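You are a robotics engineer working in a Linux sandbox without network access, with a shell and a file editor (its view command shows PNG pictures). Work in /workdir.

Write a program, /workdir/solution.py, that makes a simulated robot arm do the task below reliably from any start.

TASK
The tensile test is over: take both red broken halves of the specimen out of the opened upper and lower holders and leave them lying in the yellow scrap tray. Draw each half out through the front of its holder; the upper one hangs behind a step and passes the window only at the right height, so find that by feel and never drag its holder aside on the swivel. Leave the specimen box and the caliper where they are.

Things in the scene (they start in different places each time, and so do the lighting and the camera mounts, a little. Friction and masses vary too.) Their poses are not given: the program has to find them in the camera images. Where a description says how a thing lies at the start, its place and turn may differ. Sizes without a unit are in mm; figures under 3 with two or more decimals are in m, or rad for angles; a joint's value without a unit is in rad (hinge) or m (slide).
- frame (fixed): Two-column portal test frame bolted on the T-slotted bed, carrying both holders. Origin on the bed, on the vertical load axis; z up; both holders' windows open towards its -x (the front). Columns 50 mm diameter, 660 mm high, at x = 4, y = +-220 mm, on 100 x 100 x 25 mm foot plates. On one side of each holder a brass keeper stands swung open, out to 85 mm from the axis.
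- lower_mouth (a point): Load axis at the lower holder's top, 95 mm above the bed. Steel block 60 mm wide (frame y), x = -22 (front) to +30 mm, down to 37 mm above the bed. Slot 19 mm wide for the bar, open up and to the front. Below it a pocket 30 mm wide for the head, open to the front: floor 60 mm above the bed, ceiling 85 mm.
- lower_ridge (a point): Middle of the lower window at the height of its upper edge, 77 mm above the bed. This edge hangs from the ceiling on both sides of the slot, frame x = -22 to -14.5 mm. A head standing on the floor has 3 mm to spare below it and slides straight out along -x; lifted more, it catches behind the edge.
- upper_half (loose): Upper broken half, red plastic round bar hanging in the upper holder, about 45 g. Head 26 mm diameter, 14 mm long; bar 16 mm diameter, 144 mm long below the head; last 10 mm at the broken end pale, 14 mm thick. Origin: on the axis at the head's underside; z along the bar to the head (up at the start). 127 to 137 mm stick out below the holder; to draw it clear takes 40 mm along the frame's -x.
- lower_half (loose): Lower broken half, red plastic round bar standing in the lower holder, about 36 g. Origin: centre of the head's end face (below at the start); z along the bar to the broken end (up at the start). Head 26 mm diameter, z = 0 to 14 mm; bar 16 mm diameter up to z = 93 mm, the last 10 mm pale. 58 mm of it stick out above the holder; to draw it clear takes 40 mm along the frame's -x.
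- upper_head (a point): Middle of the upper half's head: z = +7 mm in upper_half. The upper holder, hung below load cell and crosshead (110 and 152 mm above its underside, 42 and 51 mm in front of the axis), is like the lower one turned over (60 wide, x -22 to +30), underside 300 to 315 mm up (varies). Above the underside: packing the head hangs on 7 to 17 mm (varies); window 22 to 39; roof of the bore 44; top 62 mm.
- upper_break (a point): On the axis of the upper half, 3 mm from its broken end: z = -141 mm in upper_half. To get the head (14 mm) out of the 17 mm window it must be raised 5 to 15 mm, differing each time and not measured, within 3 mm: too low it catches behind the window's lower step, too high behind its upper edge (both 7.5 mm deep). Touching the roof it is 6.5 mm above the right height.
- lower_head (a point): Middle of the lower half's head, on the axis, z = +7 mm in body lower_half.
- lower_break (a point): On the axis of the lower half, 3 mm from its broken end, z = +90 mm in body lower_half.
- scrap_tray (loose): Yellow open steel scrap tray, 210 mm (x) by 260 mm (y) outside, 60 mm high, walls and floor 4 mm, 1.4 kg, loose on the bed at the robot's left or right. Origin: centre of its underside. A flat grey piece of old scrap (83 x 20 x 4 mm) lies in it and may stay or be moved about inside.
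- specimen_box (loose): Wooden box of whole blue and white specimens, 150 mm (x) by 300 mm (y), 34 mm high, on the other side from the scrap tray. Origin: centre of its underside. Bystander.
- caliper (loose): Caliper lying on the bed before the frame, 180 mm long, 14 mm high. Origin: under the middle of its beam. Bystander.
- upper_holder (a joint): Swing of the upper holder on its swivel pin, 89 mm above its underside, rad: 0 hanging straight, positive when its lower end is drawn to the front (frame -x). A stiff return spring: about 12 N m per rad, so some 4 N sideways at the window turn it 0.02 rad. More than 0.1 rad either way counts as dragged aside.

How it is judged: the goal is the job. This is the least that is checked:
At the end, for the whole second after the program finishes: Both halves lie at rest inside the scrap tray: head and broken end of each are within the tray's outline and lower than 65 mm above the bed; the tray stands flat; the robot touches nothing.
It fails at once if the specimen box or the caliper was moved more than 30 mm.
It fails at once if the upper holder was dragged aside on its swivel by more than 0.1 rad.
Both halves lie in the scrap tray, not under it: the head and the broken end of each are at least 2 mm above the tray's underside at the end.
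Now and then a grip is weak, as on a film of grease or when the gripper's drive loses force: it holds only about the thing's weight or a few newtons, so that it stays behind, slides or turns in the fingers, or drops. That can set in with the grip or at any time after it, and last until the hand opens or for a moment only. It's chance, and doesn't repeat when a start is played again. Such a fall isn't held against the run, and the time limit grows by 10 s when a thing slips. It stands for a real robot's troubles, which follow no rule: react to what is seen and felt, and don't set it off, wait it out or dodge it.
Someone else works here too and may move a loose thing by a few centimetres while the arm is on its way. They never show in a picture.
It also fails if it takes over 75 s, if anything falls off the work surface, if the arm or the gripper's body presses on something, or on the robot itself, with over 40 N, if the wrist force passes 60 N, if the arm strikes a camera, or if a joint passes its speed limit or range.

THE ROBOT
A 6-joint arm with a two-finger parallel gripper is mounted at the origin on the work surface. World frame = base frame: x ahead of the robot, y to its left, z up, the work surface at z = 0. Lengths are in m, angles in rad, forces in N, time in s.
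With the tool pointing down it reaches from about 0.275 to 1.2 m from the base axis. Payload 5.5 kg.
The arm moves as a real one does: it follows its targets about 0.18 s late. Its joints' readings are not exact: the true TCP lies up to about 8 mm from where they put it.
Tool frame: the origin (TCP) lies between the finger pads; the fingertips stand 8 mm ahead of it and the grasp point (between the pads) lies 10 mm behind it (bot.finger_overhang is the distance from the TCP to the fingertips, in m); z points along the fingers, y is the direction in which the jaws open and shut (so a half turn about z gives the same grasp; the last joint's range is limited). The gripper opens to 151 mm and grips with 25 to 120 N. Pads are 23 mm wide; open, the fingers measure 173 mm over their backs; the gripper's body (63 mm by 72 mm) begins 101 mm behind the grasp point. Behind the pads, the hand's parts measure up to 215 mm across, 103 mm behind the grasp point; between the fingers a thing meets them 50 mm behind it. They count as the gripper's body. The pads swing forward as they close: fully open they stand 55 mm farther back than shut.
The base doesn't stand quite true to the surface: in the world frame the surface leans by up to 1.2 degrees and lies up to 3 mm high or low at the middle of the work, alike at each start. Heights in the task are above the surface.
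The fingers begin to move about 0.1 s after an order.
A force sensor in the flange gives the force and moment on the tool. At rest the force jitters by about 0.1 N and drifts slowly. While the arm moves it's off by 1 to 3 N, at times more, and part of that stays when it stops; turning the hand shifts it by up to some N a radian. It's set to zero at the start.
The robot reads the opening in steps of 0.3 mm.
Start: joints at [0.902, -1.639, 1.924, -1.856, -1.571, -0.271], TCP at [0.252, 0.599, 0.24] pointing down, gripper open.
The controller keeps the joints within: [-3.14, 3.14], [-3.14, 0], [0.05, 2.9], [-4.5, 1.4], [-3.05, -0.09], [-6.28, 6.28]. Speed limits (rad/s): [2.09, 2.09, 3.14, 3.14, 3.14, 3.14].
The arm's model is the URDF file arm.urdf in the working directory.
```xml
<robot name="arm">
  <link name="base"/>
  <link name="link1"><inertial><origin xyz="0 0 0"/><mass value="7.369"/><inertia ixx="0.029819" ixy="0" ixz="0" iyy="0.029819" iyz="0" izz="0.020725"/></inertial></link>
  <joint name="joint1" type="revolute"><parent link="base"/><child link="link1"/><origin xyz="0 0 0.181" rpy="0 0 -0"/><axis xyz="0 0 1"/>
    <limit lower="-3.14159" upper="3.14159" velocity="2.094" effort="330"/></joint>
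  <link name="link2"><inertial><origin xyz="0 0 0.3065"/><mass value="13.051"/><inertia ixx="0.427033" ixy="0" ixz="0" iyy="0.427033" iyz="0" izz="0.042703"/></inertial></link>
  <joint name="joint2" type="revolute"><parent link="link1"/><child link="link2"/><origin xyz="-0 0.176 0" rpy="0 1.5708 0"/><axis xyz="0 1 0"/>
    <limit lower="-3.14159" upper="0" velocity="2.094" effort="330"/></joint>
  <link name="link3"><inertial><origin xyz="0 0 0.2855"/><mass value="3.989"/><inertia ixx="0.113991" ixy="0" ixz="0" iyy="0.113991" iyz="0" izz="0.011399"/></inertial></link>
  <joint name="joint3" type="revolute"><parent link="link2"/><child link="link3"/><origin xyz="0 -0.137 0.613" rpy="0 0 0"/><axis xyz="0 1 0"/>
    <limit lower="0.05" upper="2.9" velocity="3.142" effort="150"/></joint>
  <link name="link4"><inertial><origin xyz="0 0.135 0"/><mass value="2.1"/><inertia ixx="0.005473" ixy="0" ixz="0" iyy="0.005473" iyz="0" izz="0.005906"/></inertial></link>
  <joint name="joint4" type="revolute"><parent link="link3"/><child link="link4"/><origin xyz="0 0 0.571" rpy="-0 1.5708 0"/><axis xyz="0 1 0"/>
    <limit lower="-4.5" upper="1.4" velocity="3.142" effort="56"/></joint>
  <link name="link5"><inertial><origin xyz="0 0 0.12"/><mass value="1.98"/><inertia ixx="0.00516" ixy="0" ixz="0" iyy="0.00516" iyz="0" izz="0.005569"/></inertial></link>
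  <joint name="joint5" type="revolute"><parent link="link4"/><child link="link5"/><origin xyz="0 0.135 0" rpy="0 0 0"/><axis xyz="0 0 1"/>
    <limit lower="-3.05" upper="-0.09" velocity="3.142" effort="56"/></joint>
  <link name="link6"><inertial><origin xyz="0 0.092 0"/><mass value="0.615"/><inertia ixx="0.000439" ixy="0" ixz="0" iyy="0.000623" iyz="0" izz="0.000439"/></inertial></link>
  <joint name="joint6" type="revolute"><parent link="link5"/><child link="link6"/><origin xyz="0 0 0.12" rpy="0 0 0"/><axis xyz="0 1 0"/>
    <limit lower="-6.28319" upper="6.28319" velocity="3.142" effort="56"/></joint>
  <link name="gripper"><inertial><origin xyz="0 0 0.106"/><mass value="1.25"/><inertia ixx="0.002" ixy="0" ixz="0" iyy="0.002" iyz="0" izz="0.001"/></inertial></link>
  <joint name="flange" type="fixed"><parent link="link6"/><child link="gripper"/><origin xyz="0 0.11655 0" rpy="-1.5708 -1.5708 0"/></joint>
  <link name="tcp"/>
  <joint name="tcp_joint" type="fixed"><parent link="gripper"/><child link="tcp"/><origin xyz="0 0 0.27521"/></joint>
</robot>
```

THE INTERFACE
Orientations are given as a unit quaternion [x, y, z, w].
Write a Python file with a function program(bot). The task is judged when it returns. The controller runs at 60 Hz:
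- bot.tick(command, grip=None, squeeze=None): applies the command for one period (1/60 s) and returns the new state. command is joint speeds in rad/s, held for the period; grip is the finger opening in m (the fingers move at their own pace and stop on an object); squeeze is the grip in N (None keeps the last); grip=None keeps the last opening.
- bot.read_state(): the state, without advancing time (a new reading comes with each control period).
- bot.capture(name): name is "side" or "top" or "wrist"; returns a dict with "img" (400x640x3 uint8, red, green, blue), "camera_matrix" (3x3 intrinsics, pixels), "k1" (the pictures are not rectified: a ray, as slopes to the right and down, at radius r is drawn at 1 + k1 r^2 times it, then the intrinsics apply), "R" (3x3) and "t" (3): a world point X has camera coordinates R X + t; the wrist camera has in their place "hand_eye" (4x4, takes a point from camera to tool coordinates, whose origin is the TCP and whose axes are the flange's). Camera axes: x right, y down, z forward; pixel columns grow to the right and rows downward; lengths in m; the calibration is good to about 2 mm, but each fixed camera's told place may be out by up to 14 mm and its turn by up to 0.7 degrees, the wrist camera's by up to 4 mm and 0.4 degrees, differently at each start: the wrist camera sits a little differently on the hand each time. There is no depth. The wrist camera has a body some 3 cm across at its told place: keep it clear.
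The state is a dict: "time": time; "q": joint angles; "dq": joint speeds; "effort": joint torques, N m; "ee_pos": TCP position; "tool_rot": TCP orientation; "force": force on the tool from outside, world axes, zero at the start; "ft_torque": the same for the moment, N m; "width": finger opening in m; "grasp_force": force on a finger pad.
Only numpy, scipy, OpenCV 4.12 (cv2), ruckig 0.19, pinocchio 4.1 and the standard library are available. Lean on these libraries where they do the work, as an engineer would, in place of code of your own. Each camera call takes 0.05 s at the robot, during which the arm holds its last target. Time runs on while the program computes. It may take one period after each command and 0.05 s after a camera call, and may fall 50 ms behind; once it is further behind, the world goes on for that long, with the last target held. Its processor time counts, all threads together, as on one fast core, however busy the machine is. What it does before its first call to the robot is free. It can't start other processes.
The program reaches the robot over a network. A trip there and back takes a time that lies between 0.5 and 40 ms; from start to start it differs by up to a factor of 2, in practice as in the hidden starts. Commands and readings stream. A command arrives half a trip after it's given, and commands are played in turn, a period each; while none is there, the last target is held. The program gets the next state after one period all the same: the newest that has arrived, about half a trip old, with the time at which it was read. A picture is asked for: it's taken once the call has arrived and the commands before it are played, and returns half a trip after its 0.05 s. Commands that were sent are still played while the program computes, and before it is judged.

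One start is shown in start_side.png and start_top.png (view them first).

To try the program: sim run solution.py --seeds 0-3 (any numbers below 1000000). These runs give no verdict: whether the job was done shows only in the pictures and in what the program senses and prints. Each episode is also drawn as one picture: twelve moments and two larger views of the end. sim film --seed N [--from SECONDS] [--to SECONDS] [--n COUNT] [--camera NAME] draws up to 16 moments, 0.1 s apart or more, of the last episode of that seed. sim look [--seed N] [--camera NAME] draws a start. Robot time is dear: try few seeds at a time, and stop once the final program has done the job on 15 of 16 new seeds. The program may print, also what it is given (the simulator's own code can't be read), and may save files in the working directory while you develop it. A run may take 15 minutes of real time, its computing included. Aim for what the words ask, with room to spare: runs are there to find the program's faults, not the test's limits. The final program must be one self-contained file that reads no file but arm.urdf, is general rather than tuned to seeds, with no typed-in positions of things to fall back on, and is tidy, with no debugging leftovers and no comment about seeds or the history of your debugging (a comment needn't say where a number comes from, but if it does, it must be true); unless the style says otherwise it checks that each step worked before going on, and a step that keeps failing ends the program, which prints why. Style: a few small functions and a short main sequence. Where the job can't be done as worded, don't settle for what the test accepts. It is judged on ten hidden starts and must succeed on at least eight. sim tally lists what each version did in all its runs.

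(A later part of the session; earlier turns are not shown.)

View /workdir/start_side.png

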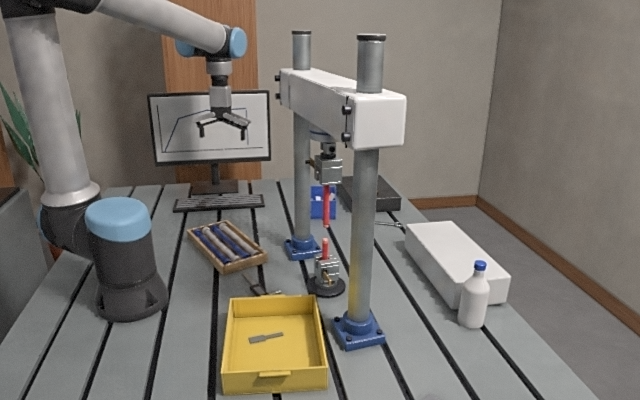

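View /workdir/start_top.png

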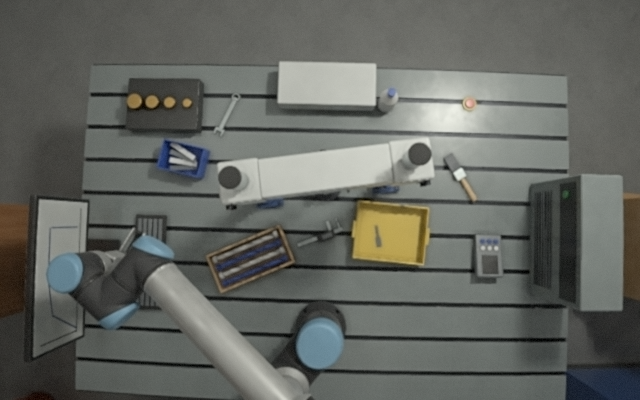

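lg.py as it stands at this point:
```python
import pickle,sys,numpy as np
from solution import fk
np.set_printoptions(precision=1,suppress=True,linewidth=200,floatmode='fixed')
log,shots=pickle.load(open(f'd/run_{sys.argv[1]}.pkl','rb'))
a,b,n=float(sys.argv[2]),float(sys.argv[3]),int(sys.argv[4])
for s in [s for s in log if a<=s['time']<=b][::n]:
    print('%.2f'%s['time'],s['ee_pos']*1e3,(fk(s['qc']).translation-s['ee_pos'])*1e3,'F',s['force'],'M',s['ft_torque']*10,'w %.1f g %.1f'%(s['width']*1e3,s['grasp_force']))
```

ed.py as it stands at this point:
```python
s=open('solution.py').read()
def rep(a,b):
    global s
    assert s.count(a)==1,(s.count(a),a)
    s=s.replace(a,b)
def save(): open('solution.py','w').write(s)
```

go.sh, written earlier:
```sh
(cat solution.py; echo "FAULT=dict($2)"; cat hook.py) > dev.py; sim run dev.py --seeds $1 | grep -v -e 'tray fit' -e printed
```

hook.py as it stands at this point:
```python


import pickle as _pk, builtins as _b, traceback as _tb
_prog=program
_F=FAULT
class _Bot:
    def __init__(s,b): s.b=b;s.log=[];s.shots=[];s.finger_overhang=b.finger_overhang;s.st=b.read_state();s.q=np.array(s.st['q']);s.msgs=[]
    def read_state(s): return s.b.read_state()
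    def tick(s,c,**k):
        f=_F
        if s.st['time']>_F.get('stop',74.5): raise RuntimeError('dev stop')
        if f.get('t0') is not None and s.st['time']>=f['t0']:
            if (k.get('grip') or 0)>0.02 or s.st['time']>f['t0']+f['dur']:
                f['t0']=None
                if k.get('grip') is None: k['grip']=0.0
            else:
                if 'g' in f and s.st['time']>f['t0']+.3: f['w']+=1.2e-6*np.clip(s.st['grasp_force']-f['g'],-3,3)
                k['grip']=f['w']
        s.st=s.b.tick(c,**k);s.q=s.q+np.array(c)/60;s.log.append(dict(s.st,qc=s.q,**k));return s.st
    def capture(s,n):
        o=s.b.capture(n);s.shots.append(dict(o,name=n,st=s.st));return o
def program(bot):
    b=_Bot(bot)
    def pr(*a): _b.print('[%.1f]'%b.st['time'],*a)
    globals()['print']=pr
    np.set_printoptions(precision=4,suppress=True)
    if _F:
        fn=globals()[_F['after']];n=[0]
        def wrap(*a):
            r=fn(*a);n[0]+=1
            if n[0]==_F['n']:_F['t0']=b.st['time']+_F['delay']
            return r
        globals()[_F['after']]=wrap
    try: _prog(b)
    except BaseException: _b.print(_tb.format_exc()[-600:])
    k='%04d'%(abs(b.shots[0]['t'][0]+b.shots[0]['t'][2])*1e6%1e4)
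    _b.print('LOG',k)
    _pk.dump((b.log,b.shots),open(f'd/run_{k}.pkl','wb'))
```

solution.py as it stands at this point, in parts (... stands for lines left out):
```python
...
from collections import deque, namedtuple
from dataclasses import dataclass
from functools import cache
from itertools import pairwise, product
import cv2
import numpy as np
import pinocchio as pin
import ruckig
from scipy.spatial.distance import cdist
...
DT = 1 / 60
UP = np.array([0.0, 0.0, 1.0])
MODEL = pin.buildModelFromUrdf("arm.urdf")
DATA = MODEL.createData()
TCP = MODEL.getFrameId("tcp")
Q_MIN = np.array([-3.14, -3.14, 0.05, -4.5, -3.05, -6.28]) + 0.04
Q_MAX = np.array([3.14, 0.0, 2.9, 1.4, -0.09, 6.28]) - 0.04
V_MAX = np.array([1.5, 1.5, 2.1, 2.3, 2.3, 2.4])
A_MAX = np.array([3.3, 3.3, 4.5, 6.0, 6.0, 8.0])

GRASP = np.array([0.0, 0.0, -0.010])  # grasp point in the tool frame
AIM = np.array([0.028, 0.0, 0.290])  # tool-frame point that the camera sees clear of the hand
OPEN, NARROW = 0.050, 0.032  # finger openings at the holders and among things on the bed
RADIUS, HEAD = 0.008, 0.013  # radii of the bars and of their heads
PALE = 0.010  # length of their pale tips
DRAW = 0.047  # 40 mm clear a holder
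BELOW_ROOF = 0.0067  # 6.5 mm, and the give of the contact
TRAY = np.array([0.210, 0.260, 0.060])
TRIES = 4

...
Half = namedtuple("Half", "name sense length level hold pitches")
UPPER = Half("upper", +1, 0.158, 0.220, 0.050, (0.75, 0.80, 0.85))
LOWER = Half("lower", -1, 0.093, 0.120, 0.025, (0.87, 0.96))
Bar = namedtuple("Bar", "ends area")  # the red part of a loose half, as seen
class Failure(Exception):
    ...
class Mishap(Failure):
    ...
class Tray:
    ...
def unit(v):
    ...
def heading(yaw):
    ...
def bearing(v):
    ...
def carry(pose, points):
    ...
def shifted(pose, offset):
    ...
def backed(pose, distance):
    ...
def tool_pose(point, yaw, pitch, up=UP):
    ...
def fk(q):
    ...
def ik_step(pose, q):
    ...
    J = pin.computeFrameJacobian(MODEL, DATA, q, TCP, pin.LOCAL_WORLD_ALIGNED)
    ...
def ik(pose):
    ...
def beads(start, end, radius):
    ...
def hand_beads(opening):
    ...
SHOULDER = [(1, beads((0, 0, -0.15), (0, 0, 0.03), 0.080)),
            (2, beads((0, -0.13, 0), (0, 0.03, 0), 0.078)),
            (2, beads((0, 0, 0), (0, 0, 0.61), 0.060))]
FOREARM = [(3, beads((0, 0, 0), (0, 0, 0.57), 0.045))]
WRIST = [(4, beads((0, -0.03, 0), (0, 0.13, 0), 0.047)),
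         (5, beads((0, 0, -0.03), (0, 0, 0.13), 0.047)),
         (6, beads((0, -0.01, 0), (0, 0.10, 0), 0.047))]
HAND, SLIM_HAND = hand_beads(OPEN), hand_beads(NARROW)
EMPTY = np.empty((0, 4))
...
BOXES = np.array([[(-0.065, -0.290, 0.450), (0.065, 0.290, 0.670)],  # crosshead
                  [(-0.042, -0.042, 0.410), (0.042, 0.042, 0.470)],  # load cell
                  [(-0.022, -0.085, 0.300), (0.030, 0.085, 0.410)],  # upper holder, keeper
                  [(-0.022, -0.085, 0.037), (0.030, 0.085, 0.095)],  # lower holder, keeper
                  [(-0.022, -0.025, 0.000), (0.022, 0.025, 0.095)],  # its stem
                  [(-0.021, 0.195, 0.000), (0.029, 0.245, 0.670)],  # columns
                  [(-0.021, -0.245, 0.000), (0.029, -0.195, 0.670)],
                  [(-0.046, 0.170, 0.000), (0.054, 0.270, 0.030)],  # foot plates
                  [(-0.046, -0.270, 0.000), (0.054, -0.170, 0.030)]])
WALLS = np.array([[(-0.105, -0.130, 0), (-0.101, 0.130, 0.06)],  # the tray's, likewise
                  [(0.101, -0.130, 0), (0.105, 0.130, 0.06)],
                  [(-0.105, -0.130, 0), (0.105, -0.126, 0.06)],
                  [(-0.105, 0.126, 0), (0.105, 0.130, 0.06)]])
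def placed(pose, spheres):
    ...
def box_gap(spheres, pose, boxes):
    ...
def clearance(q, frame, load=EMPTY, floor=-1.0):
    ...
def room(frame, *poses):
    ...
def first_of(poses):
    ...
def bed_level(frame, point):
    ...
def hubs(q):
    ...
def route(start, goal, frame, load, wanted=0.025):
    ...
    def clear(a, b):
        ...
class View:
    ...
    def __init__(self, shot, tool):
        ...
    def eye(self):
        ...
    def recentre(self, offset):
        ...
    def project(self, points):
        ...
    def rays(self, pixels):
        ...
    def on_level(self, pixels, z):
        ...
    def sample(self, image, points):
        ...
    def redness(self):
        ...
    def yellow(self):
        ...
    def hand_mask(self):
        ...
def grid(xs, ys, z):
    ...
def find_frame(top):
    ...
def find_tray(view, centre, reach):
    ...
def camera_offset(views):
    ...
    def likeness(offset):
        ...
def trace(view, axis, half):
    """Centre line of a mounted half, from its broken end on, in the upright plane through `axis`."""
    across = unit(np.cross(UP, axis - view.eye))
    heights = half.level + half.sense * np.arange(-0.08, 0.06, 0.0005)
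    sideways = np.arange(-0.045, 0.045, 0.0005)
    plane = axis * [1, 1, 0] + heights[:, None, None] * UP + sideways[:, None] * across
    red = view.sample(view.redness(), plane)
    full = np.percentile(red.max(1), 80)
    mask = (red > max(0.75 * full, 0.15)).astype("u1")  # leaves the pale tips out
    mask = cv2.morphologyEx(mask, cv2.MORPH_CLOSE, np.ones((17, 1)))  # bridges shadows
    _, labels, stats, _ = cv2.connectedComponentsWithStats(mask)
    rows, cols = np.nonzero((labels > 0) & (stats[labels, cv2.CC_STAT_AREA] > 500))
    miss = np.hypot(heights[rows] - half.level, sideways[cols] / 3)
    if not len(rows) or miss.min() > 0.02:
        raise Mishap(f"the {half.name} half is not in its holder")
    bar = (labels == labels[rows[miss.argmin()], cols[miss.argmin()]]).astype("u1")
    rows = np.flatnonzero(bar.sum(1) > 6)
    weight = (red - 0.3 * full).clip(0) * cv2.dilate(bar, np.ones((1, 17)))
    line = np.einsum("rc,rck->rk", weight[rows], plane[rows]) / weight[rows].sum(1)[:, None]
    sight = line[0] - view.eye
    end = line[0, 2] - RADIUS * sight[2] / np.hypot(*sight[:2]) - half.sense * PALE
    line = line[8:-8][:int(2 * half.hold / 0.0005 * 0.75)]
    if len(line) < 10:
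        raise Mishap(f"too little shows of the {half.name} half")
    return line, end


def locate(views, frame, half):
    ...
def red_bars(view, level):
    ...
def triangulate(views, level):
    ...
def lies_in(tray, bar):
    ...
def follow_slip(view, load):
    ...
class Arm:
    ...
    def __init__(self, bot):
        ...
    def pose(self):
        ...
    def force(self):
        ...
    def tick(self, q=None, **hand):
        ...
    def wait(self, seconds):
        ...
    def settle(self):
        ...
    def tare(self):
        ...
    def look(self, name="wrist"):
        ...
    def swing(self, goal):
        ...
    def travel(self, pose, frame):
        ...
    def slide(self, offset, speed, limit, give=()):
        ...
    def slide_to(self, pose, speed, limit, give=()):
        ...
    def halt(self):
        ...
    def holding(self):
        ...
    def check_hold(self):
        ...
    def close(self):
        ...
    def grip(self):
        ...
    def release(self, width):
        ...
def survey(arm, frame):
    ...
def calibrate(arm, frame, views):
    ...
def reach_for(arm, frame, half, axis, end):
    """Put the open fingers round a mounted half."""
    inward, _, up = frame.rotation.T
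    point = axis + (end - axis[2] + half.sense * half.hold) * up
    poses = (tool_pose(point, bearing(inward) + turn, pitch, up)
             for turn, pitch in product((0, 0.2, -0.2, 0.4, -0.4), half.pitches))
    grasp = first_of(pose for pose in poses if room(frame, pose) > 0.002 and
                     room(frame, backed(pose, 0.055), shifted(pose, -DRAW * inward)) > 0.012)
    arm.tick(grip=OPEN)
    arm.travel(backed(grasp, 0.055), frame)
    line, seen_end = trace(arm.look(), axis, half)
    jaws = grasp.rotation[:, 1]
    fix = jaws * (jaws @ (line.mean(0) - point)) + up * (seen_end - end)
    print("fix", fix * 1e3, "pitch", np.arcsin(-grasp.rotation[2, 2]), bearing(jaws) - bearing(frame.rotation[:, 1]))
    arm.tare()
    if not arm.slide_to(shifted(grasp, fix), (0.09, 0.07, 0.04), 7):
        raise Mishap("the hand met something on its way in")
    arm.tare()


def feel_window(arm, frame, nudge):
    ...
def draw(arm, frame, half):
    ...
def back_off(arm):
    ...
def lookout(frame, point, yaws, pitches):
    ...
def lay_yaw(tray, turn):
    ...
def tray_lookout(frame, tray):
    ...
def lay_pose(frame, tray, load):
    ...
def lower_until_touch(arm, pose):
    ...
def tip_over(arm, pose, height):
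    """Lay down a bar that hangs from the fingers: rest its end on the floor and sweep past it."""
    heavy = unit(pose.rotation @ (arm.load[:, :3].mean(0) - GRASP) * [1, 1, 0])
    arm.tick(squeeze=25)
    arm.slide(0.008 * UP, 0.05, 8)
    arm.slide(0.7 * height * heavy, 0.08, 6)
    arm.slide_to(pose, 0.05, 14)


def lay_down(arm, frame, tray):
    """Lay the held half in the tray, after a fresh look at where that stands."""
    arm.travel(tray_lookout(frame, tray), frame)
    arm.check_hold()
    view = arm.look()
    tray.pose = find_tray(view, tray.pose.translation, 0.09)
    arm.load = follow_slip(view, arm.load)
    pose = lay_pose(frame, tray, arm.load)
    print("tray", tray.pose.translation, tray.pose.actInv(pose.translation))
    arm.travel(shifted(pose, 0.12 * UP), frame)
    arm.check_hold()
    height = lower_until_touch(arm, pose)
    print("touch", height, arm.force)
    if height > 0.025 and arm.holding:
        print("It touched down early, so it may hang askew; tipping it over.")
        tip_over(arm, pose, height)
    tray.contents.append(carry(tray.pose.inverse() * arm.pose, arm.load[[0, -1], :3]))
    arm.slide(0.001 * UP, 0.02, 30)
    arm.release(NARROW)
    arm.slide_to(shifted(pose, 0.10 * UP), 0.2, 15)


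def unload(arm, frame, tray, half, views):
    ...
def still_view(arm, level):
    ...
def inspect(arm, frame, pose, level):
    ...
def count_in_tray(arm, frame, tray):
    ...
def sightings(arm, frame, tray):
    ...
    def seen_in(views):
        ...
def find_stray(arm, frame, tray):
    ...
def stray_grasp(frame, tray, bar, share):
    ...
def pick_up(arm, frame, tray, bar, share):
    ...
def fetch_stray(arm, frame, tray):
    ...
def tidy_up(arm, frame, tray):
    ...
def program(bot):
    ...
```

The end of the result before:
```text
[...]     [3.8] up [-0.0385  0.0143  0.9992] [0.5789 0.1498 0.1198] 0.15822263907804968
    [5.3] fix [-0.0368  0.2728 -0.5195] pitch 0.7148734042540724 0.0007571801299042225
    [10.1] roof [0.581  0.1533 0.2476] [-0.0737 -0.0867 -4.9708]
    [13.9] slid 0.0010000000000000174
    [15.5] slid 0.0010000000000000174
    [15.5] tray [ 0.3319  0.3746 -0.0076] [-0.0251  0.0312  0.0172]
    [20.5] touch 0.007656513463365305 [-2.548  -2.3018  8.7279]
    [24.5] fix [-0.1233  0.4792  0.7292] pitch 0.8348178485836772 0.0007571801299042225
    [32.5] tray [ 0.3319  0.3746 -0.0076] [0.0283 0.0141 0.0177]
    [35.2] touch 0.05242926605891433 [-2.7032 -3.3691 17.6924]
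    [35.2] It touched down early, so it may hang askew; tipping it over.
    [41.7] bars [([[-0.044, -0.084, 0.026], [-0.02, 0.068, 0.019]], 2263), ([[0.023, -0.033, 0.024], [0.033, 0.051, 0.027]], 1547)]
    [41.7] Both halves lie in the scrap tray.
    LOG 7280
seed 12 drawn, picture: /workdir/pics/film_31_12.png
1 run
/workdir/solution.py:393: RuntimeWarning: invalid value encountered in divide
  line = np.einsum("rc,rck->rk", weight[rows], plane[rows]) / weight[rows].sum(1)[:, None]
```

```bash
cd /workdir; sim film --seed 11 --from 17.5 --to 24.5 --n 12 --camera side;  python3 lg.py 7280 34.6 37.5 4; python3 lg.py 5163 18.7 23.2 6
```

View /workdir/pics/film_30_11.png

```text
picture: /workdir/pics/part_1_11.png
34.60 [357.8 392.9  95.8] [ -0.1   0.0 -16.1] F [-0.2  0.1 -0.3] M [-24.3  -0.2  -0.4] w 15.9 g 0.7
34.67 [357.8 392.9  89.5] [ -0.1   0.0 -13.8] F [-0.5  0.5 -0.6] M [-24.0  -0.4  -0.6] w 15.9 g 0.7
34.73 [357.7 392.9  84.1] [ -0.0   0.0 -11.8] F [-0.0 -0.7 -0.1] M [-24.0   0.0  -0.3] w 15.9 g 0.7
34.80 [357.7 392.9  79.4] [ 0.0  0.0 -9.9] F [ 0.4 -0.9 -0.4] M [-23.7   0.0  -0.3] w 15.9 g 0.7
34.87 [357.6 392.9  75.5] [ 0.0  0.0 -8.6] F [-0.2 -0.1 -1.2] M [-23.8  -0.3  -0.5] w 15.9 g 0.7
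34.93 [357.6 392.9  72.1] [ 0.0  0.0 -7.7] F [-0.8 -0.6  0.0] M [-23.6   0.0  -0.0] w 15.9 g 0.6
35.00 [357.6 392.9  69.2] [ 0.0  0.0 -7.1] F [-1.2  0.6 -0.7] M [-24.0  -0.5  -0.6] w 15.9 g 0.6
35.07 [357.6 392.9  66.5] [ 0.0  0.0 -6.6] F [-0.5  0.6 -1.1] M [-24.0  -0.5  -0.5] w 15.9 g 0.6
35.13 [357.7 392.9  64.1] [-0.1 -0.0 -6.3] F [-0.6 -0.4  1.5] M [-18.9   0.1  -0.1] w 15.9 g 0.8
35.20 [358.3 393.2  62.4] [-0.5 -0.2  0.5] F [-4.6 -5.9 26.9] M [34.5 15.8 12.3] w 13.3 g 53.6
35.27 [359.3 393.5  62.0] [-1.6 -0.5  1.5] F [ 2.7  3.5 17.4] M [ 40.4 -10.7  -9.2] w 13.3 g 51.8
35.33 [359.0 393.3  62.6] [-1.2 -0.4  2.4] F [ 0.4  2.4 10.3] M [15.8 -3.2 -3.0] w 13.3 g 51.2
35.40 [358.5 393.1  63.2] [-0.7 -0.2  4.1] F [-0.4  0.9  2.7] M [-10.4  -1.8  -1.7] w 13.3 g 50.5
35.47 [357.9 392.9  64.1] [-0.1  0.0  5.4] F [-0.7  0.1 -1.3] M [-24.2  -0.2  -0.1] w 13.3 g 50.2
35.53 [357.7 392.9  65.8] [0.0 0.0 4.9] F [-0.0  1.0 -0.4] M [-24.0   0.0  -0.5] w 13.3 g 50.2
35.60 [357.8 392.9  67.7] [0.0 0.0 3.2] F [-0.2  0.6 -0.8] M [-23.4  -0.3  -0.4] w 13.3 g 50.2
35.67 [357.8 392.9  69.3] [-0.0  0.0  1.7] F [-1.0  0.2 -0.5] M [-23.1  -0.5  -0.6] w 13.3 g 50.2
35.73 [357.8 392.9  70.1] [-0.0  0.0  0.8] F [-0.2  0.2 -0.5] M [-23.4  -0.4  -0.5] w 13.3 g 50.2
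35.80 [357.8 392.9  70.6] [-0.0  0.3  0.4] F [-0.3  0.1 -0.6] M [-23.4  -0.2  -0.4] w 13.3 g 50.2
35.87 [357.8 392.9  70.8] [-0.0  1.9  0.2] F [-0.3 -0.0 -0.8] M [-23.5  -0.4  -0.5] w 13.3 g 50.2
35.93 [357.8 393.3  70.8] [0.0 4.6 0.1] F [-0.5 -0.3 -0.9] M [-23.9  -0.4  -0.3] w 13.3 g 50.2
36.00 [357.8 394.4  70.9] [-0.0  7.9  0.1] F [-0.9 -0.3 -0.7] M [-24.0  -0.5  -0.5] w 13.3 g 50.2
36.07 [357.8 396.6  70.9] [-0.0 11.1  0.1] F [-0.5 -0.5 -0.8] M [-24.1  -0.3  -0.3] w 13.3 g 50.2
36.13 [357.8 399.9  70.9] [-0.1 13.0  0.1] F [-0.3 -0.2 -1.5] M [-23.9  -0.4  -0.4] w 13.3 g 50.2
36.20 [357.9 404.3  70.9] [-0.1 14.0  0.0] F [-0.4  0.1  0.2] M [-23.8  -0.3  -0.5] w 13.3 g 50.3
36.27 [357.9 409.1  70.9] [-0.1 14.3  0.0] F [-0.2  0.3 -0.5] M [-23.5  -0.4  -0.4] w 13.3 g 50.3
36.33 [357.9 414.2  70.9] [-0.1 12.8  0.1] F [-0.4  1.0 -1.5] M [-23.3  -0.7  -0.5] w 13.3 g 50.3
36.40 [357.9 419.1  70.9] [-0.1 10.1  0.1] F [-0.7 -0.0 -0.5] M [-23.1  -0.5  -0.4] w 13.3 g 50.3
36.47 [357.8 423.2  70.9] [-0.0  6.4  0.1] F [-1.1  0.8 -0.3] M [-22.7  -0.4  -0.4] w 13.3 g 50.2
36.53 [357.7 426.3  70.9] [0.0 3.4 0.1] F [-0.1  0.1 -0.2] M [-22.5  -0.1  -0.0] w 13.3 g 50.2
36.60 [357.7 428.0  70.9] [0.1 1.7 0.1] F [-0.1 -0.2 -1.0] M [-22.7  -0.3  -0.2] w 13.3 g 50.2
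36.67 [357.7 428.9  70.9] [ 0.1  0.8 -0.0] F [-0.3 -0.2 -0.7] M [-22.8  -0.3  -0.2] w 13.3 g 50.3
36.73 [357.7 429.3  70.9] [ 0.1 -0.1 -0.7] F [-0.2 -0.4 -0.9] M [-23.1  -0.2  -0.1] w 13.3 g 50.3
36.80 [357.7 429.4  70.8] [ 0.0 -1.0 -2.0] F [ 0.0 -0.1 -0.8] M [-22.9  -0.2  -0.2] w 13.3 g 50.3
36.87 [357.8 429.2  70.4] [-0.1 -2.1 -3.7] F [ 0.0 -0.3 -0.8] M [-22.7  -0.2   0.0] w 13.3 g 50.3
36.93 [357.8 428.6  69.3] [-0.0 -3.3 -5.5] F [-0.2  0.4 -0.5] M [-22.9  -0.2  -0.3] w 13.3 g 50.3
37.00 [357.8 427.6  67.7] [-0.0 -4.0 -6.7] F [-0.8  0.5 -0.4] M [-23.0  -0.5  -0.5] w 13.3 g 50.3
37.07 [357.8 426.3  65.5] [-0.0 -4.4 -7.3] F [-0.3  0.4  0.6] M [-23.5  -0.1  -0.4] w 13.3 g 50.3
37.13 [357.8 424.8  63.0] [-0.1 -4.7 -7.7] F [-2.1  1.1 10.9] M [6.1 4.2 2.6] w 13.3 g 51.6
37.20 [358.7 423.9  61.6] [-0.7  0.6  1.0] F [-11.5  -6.2  45.5] M [83.7 40.0 31.4] w 13.3 g 55.2
37.27 [359.5 423.6  61.5] [-1.5  1.0  1.7] F [-0.0 -0.6 23.6] M [42.1 -0.2 -1.2] w 13.3 g 52.9
37.33 [359.3 423.8  62.2] [-1.3  0.7  1.4] F [1.2 0.9 9.8] M [ 9.8 -5.2 -4.9] w 13.3 g 51.4
37.40 [358.8 424.1  62.8] [-0.8  0.4  0.8] F [0.5 0.3 4.2] M [-9.5 -2.9 -2.7] w 13.3 g 51.0
37.47 [358.4 424.3  63.1] [-0.4  0.2  0.4] F [-0.2 -0.2  1.4] M [-18.5  -1.6  -1.6] w 13.3 g 50.6
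18.70 [ 324.7 -370.3  140.7] [ -0.0   0.1 -12.4] F [ 0.4  5.4 -1.4] M [18.5  0.1  0.5] w 15.9 g 0.9
18.80 [ 324.8 -370.4  135.0] [ -0.1   0.2 -20.1] F [-0.3  5.2 -1.0] M [19.2 -0.1  0.5] w 15.9 g 0.9
18.90 [ 324.9 -370.4  124.8] [ -0.2   0.2 -20.8] F [ 0.3  4.9 -0.7] M [19.8  0.1  0.4] w 15.9 g 0.9
19.00 [ 324.8 -370.4  113.3] [ -0.1   0.1 -17.8] F [-0.4  5.4 -2.3] M [20.2  0.1  0.4] w 15.9 g 0.9
19.10 [ 324.9 -370.5  103.6] [-0.0  0.1  4.7] F [-0.1  5.2  0.4] M [14.4  0.5  0.1] w 15.9 g 1.0
19.20 [ 324.5 -370.1  101.3] [ 0.4 -0.4  8.1] F [ 0.2  5.9 -2.9] M [21.1  0.6  0.2] w 15.9 g 0.7
19.30 [ 324.8 -370.4  106.0] [ 0.1 -0.1  6.6] F [ 0.1  5.9 -1.5] M [19.5  0.0  0.5] w 15.9 g 0.7
19.40 [ 324.8 -370.4  109.6] [ 0.0 -0.0  6.0] F [-0.3  5.7 -2.7] M [20.3  0.1  0.4] w 15.9 g 0.7
19.50 [ 324.8 -370.5  112.9] [ 0.0 -0.0  3.4] F [ 0.1  5.7 -2.2] M [19.8  0.2  0.3] w 15.9 g 0.7
19.60 [ 324.8 -370.5  115.0] [-0.0 -0.0  1.2] F [ 0.0  5.4 -2.2] M [19.9  0.1  0.5] w 15.9 g 0.7
19.70 [ 324.8 -370.5  115.8] [0.0 0.3 0.4] F [ 0.2  5.1 -2.8] M [20.0  0.3  0.4] w 15.9 g 0.7
19.80 [ 324.9 -370.3  116.1] [-0.0  3.0  0.2] F [ 0.2  4.5 -2.7] M [19.9  0.2  0.4] w 15.9 g 0.7
19.90 [ 324.8 -369.0  116.2] [0.0 7.9 0.1] F [ 0.1  3.7 -2.6] M [19.5  0.1  0.4] w 15.9 g 0.7
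20.00 [ 324.8 -365.3  116.2] [ 0.1 12.1  0.1] F [-0.1  4.7 -2.4] M [19.4  0.0  0.4] w 15.9 g 0.7
20.10 [ 324.8 -359.0  116.2] [ 0.0 13.9  0.1] F [-0.1  4.8 -2.8] M [19.9  0.2  0.4] w 15.9 g 0.7
20.20 [ 324.8 -351.6  116.2] [-0.0 14.5  0.1] F [ 0.5  4.9 -1.5] M [20.1  0.0  0.3] w 15.9 g 0.7
20.30 [ 324.8 -343.8  116.2] [-0.0 14.7  0.1] F [-0.3  4.8 -2.5] M [20.1  0.1  0.4] w 15.9 g 0.7
20.40 [ 324.8 -335.9  116.2] [-0.0 14.7  0.1] F [ 0.1  4.1 -1.8] M [20.2  0.0  0.4] w 15.9 g 0.7
20.50 [ 324.8 -327.9  116.2] [-0.0 12.7  0.1] F [-0.5  5.6 -1.9] M [20.4  0.1  0.3] w 15.9 g 0.7
20.60 [ 324.9 -320.7  116.2] [-0.0  8.0  0.1] F [-0.3  5.0 -2.3] M [20.9  0.1  0.3] w 15.9 g 0.7
20.70 [ 324.8 -315.8  116.2] [0.0 3.2 0.1] F [-0.2  5.6 -2.3] M [21.1  0.1  0.4] w 15.9 g 0.7
20.80 [ 324.8 -313.7  116.2] [0.0 1.0 0.1] F [-0.2  5.7 -1.7] M [20.4  0.1  0.3] w 15.9 g 0.7
20.90 [ 324.8 -313.0  116.2] [-0.0 -0.3 -0.9] F [-0.7  4.8 -1.8] M [20.3  0.0  0.3] w 15.9 g 0.7
21.00 [ 324.8 -313.0  115.8] [ 0.0 -1.9 -3.2] F [-0.6  5.4 -1.3] M [20.1  0.1  0.2] w 15.9 g 0.7
21.10 [ 324.8 -313.9  114.3] [-0.0 -3.6 -5.9] F [-0.9  6.3 -1.8] M [19.9  0.0  0.4] w 15.9 g 0.7
21.20 [ 324.9 -315.7  111.4] [-0.0 -4.4 -7.2] F [ 0.7  6.1 -1.4] M [20.1  0.2  0.5] w 15.9 g 0.7
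21.30 [ 324.8 -318.0  107.6] [-0.0 -4.7 -7.7] F [ 0.5  5.4 -1.8] M [20.0  0.1  0.4] w 15.9 g 0.7
21.40 [ 324.8 -320.5  103.4] [-0.0 -4.8 -7.8] F [-0.2  5.1 -1.7] M [20.2 -0.1  0.4] w 15.9 g 0.7
21.50 [ 324.8 -323.1   99.2] [-0.0 -4.8 -7.8] F [-0.3  5.5  0.0] M [15.0  0.7 -0.2] w 15.9 g 0.8
21.60 [ 324.9 -325.8   95.2] [-0.1 -4.7 -8.1] F [-0.9  5.2 -0.2] M [14.6  0.7 -0.1] w 15.9 g 0.8
21.70 [ 324.9 -328.5   91.0] [-0.1 -4.7 -8.1] F [-0.8  5.9  0.3] M [14.7  1.1 -0.4] w 15.9 g 0.8
21.80 [ 324.9 -331.1   86.7] [-0.1 -4.7 -8.1] F [-0.7  5.5  0.6] M [15.6  1.5 -0.6] w 15.9 g 0.8
21.90 [ 324.8 -333.7   82.4] [-0.1 -4.7 -8.0] F [-0.6  6.3  0.5] M [15.6  1.3 -0.4] w 15.9 g 0.8
22.00 [ 324.9 -336.3   78.1] [-0.1 -4.7 -8.0] F [-1.0  6.2  0.8] M [15.8  1.2 -0.2] w 15.9 g 0.8
22.10 [ 324.8 -338.9   73.9] [-0.1 -4.7 -8.0] F [-0.2  5.5  0.3] M [15.9  1.0 -0.0] w 15.9 g 0.8
22.20 [ 324.8 -341.5   69.6] [-0.1 -4.7 -8.0] F [-0.2  5.9  1.1] M [15.7  0.9 -0.2] w 15.9 g 0.8
22.30 [ 324.8 -344.2   65.4] [-0.1 -4.7 -8.0] F [-0.5  6.3 -0.1] M [15.5  0.8  0.0] w 15.9 g 0.8
22.40 [ 324.8 -346.8   61.1] [-0.1 -4.7 -8.0] F [0.0 5.5 0.1] M [15.4  0.8  0.1] w 15.9 g 0.8
22.50 [ 324.8 -349.4   56.8] [-0.1 -4.7 -8.0] F [0.2 5.6 0.1] M [15.3  0.8  0.1] w 15.9 g 0.7
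22.60 [ 324.8 -352.0   52.6] [-0.1 -4.7 -8.0] F [-0.5  5.6 -0.1] M [15.1  0.8  0.1] w 15.9 g 0.7
22.70 [ 324.8 -354.6   48.3] [-0.1 -4.7 -8.1] F [0.3 5.2 0.1] M [14.8  0.5  0.3] w 15.9 g 0.7
22.80 [ 324.8 -357.2   44.1] [-0.1 -4.7 -8.0] F [0.2 5.3 0.2] M [14.8  0.5  0.3] w 15.9 g 0.7
22.90 [ 324.8 -359.9   39.8] [-0.1 -4.7 -8.1] F [ 0.1  4.1 -0.5] M [15.3  0.2  0.4] w 15.9 g 0.6
23.00 [ 324.7 -362.3   35.4] [-0.0 -4.8 -7.9] F [-0.8  5.7 -1.3] M [20.0 -0.0  0.4] w 15.9 g 0.6
23.10 [ 324.7 -364.9   31.1] [ 0.0 -4.3 -7.0] F [ 0.5  5.4 -2.1] M [19.9  0.1  0.4] w 15.9 g 0.6
23.20 [ 324.7 -367.3   27.2] [ 0.0 -2.9 -4.7] F [-0.5  5.7 -0.1] M [18.2  0.4  0.3] w 15.9 g 0.7
```

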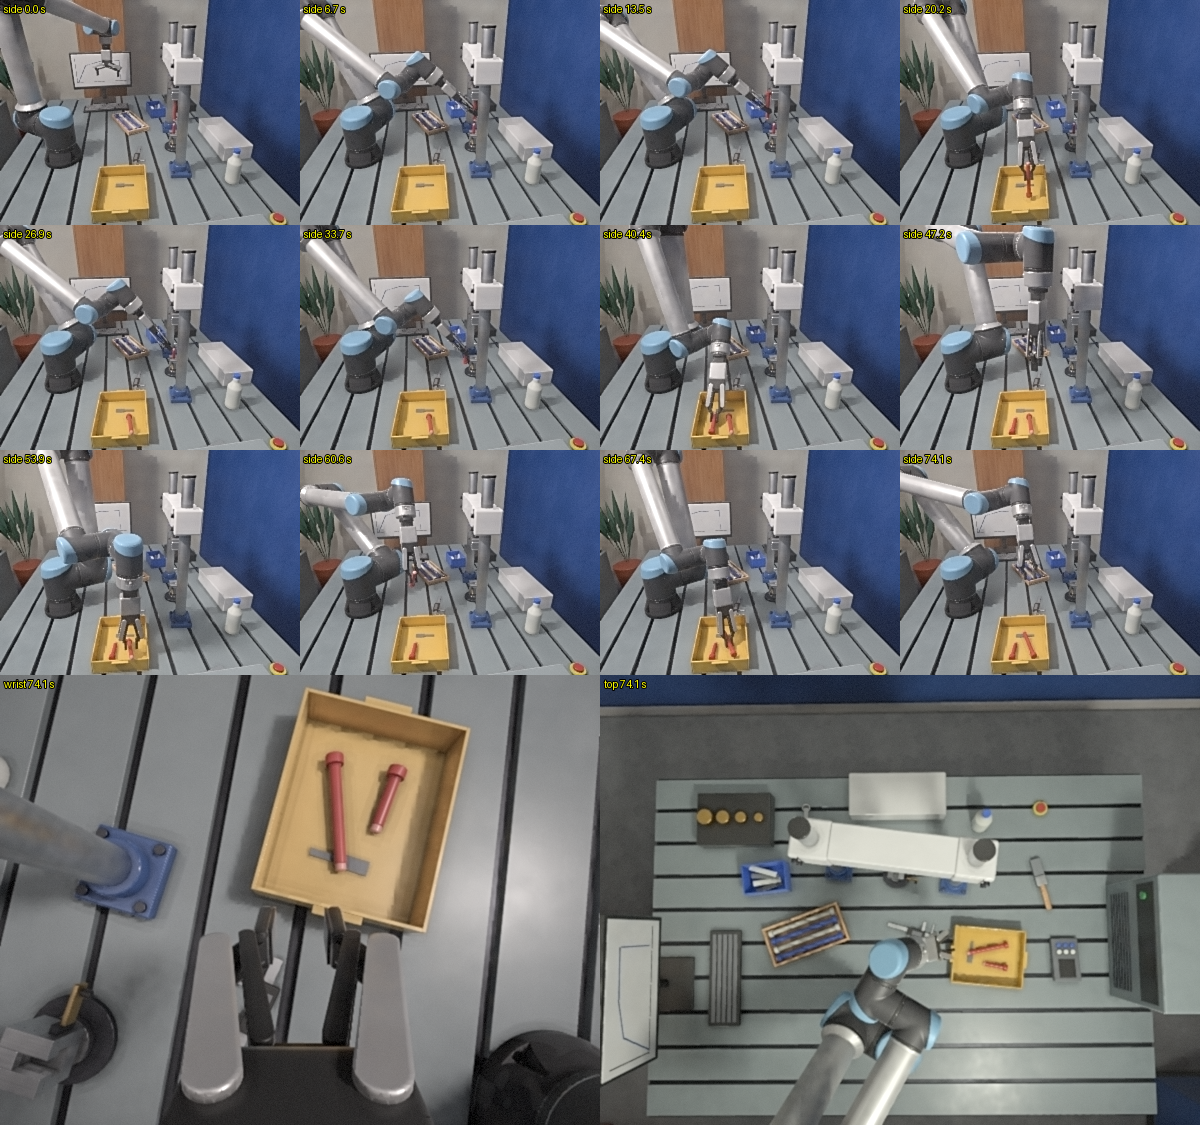

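```bash
cd /workdir; python3 - <<'E'
import ed
from ed import rep,save
rep('''    rows = np.flatnonzero(bar.sum(1) > 6)
    weight = (red - 0.3 * full).clip(0) * cv2.dilate(bar, np.ones((1, 17)))
''','''    weight = (red - 0.3 * full).clip(0) * cv2.dilate(bar, np.ones((1, 17)))
    rows = np.flatnonzero((bar.sum(1) > 6) & weight.any(1))
''')
rep('''    arm.tare()
    arm.slide_to(shifted(pose, -0.02 * UP)''','''    arm.tick(grip=EASED)
    arm.tare()
    arm.slide_to(shifted(pose, -0.02 * UP)''')
rep('''RADIUS, HEAD =''','''EASED = 0.0151  # opening at which a bar is held, but gives way if it meets something
RADIUS, HEAD =''')
rep('''    arm.tick(squeeze=25)
    arm.slide(0.008 * UP, 0.05, 8)
    arm.slide(0.7 * height * heavy, 0.08, 6)
    arm.slide_to(pose, 0.05, 14)
''','''    arm.slide(0.006 * UP, 0.05, 30)
    arm.slide(height * heavy, 0.10, 6)
    arm.slide(-0.020 * UP, 0.02, 3)
    if arm.slide_to(shifted(pose, height * (0.4 * heavy + 0.7 * UP)), 0.06, 8):
        arm.slide_to(shifted(pose, 0.008 * UP), (0.06, 0.04, 0.012), 8)
''')
rep("if height > 0.025 and arm.holding:","if height > 0.030:")
save()
h=open('hook.py').read()
h=h.replace("""        if f.get('t0') is not None and""","""        if k.get('grip') is not None: f['last']=k['grip']
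        if f.get('t0') is not None and""").replace("k['grip']=0.0","k['grip']=f['last']").replace("    if _F:\n","    if 'after' in _F:\n")
open('hook.py','w').write(h)
E
sh go.sh 11 "after='lay_pose',n=1,delay=0,dur=1.7,w=.01591,g=.7"; sh go.sh 12 "after='lay_pose',n=2,delay=0,dur=2.0,w=.01588,g=.55"
```

```text
seed 11: ran (49.4 s, 0.2 s of it while the program computed)
  peaks (forces smoothed over 0.04 s; joint_speed as a share of its limit): {'wrist_N': 20.9, 'joint_speed': 0.76}
    [0.1] frame [0.587  0.0145 0.    ] -0.12266865550445671 tray [ 0.2794 -0.3298  0.    ]
    [3.8] offset -0.0016000000000000111 0.7548795324274648
    [3.8] up [-0.0243  0.0042  0.9997] [0.6108 0.0064 0.1265] 0.16456265713214335
    [5.4] fix [-0.0383 -0.1415  0.8436] pitch 0.7254103705245464 2.8306187772608737e-05
    [10.4] roof [0.6149 0.0059 0.2451] [ 0.8173 -0.2594 -3.8473]
    [14.2] slid 0.0010000000000000174
    [16.8] slid 0.0020000000000000183
    [16.8] tray [ 0.2949 -0.3355  0.0049] [ 0.0333 -0.0315  0.0172]
    [19.0] touch 0.08725343590132346 [-2.2987  0.7676 24.9282]
    [19.0] It touched down early, so it may hang askew; tipping it over.
    [29.4] fix [-0.0772 -0.5215  0.5227] pitch 0.8454102106010243 2.8306187772608737e-05
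    [37.6] tray [ 0.2949 -0.3355  0.0049] [-0.029  -0.014   0.0177]
    [43.2] touch 0.0013618791478192324 [-0.4594  4.4366  9.13  ]
    [48.0] bars [([[0.025, 0.051, 0.013], [0.041, -0.103, 0.009]], 2434), ([[-0.028, 0.007, 0.005], [-0.038, -0.077, 0.016]], 1542)]
    [48.0] Both halves lie in the scrap tray.
    LOG 5163
seed 11 drawn, picture: /workdir/pics/film_32_11.png
1 run
seed 12: ran (42.48 s, 0.25 s of it while the program computed)
  peaks (forces smoothed over 0.04 s; joint_speed as a share of its limit): {'wrist_N': 18.6, 'joint_speed': 0.76}
    [0.1] frame [0.5646 0.1662 0.    ] 0.19873067254123566 tray [0.3319 0.3746 0.    ]
    [3.9] offset 0.0001999999999999849 0.5151349361649294
    [3.9] up [-0.038   0.0144  0.9992] [0.5788 0.1498 0.1198] 0.15822303954067016
    [5.3] fix [-0.0365  0.269  -0.5149] pitch 0.7153505501547114 0.0007452869300375031
    [10.1] roof [0.5809 0.1534 0.2476] [-0.1222 -0.2055 -5.1636]
    [13.9] slid 0.0010000000000000174
    [15.6] slid 0.0010000000000000174
    [15.6] tray [ 0.3319  0.3746 -0.0075] [-0.0251  0.0312  0.0172]
    [20.6] touch 0.007268561155629957 [-2.8447 -2.1717  9.4081]
    [24.5] fix [-0.1589  0.5725  1.2143] pitch 0.8352951768091029 0.0007452869300375031
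    [32.5] tray [ 0.3319  0.3746 -0.0075] [0.0283 0.0141 0.0177]
    [36.5] touch 0.02085375229885563 [-0.6124 -0.7996  4.3279]
    [41.1] bars [([[0.024, -0.013, 0.023], [0.037, 0.072, 0.025]], 1535), ([[-0.044, -0.084, 0.026], [-0.02, 0.068, 0.019]], 2258)]
    [41.1] Both halves lie in the scrap tray.
    LOG 7280
seed 12 drawn, picture: /workdir/pics/film_33_12.png
1 run
```

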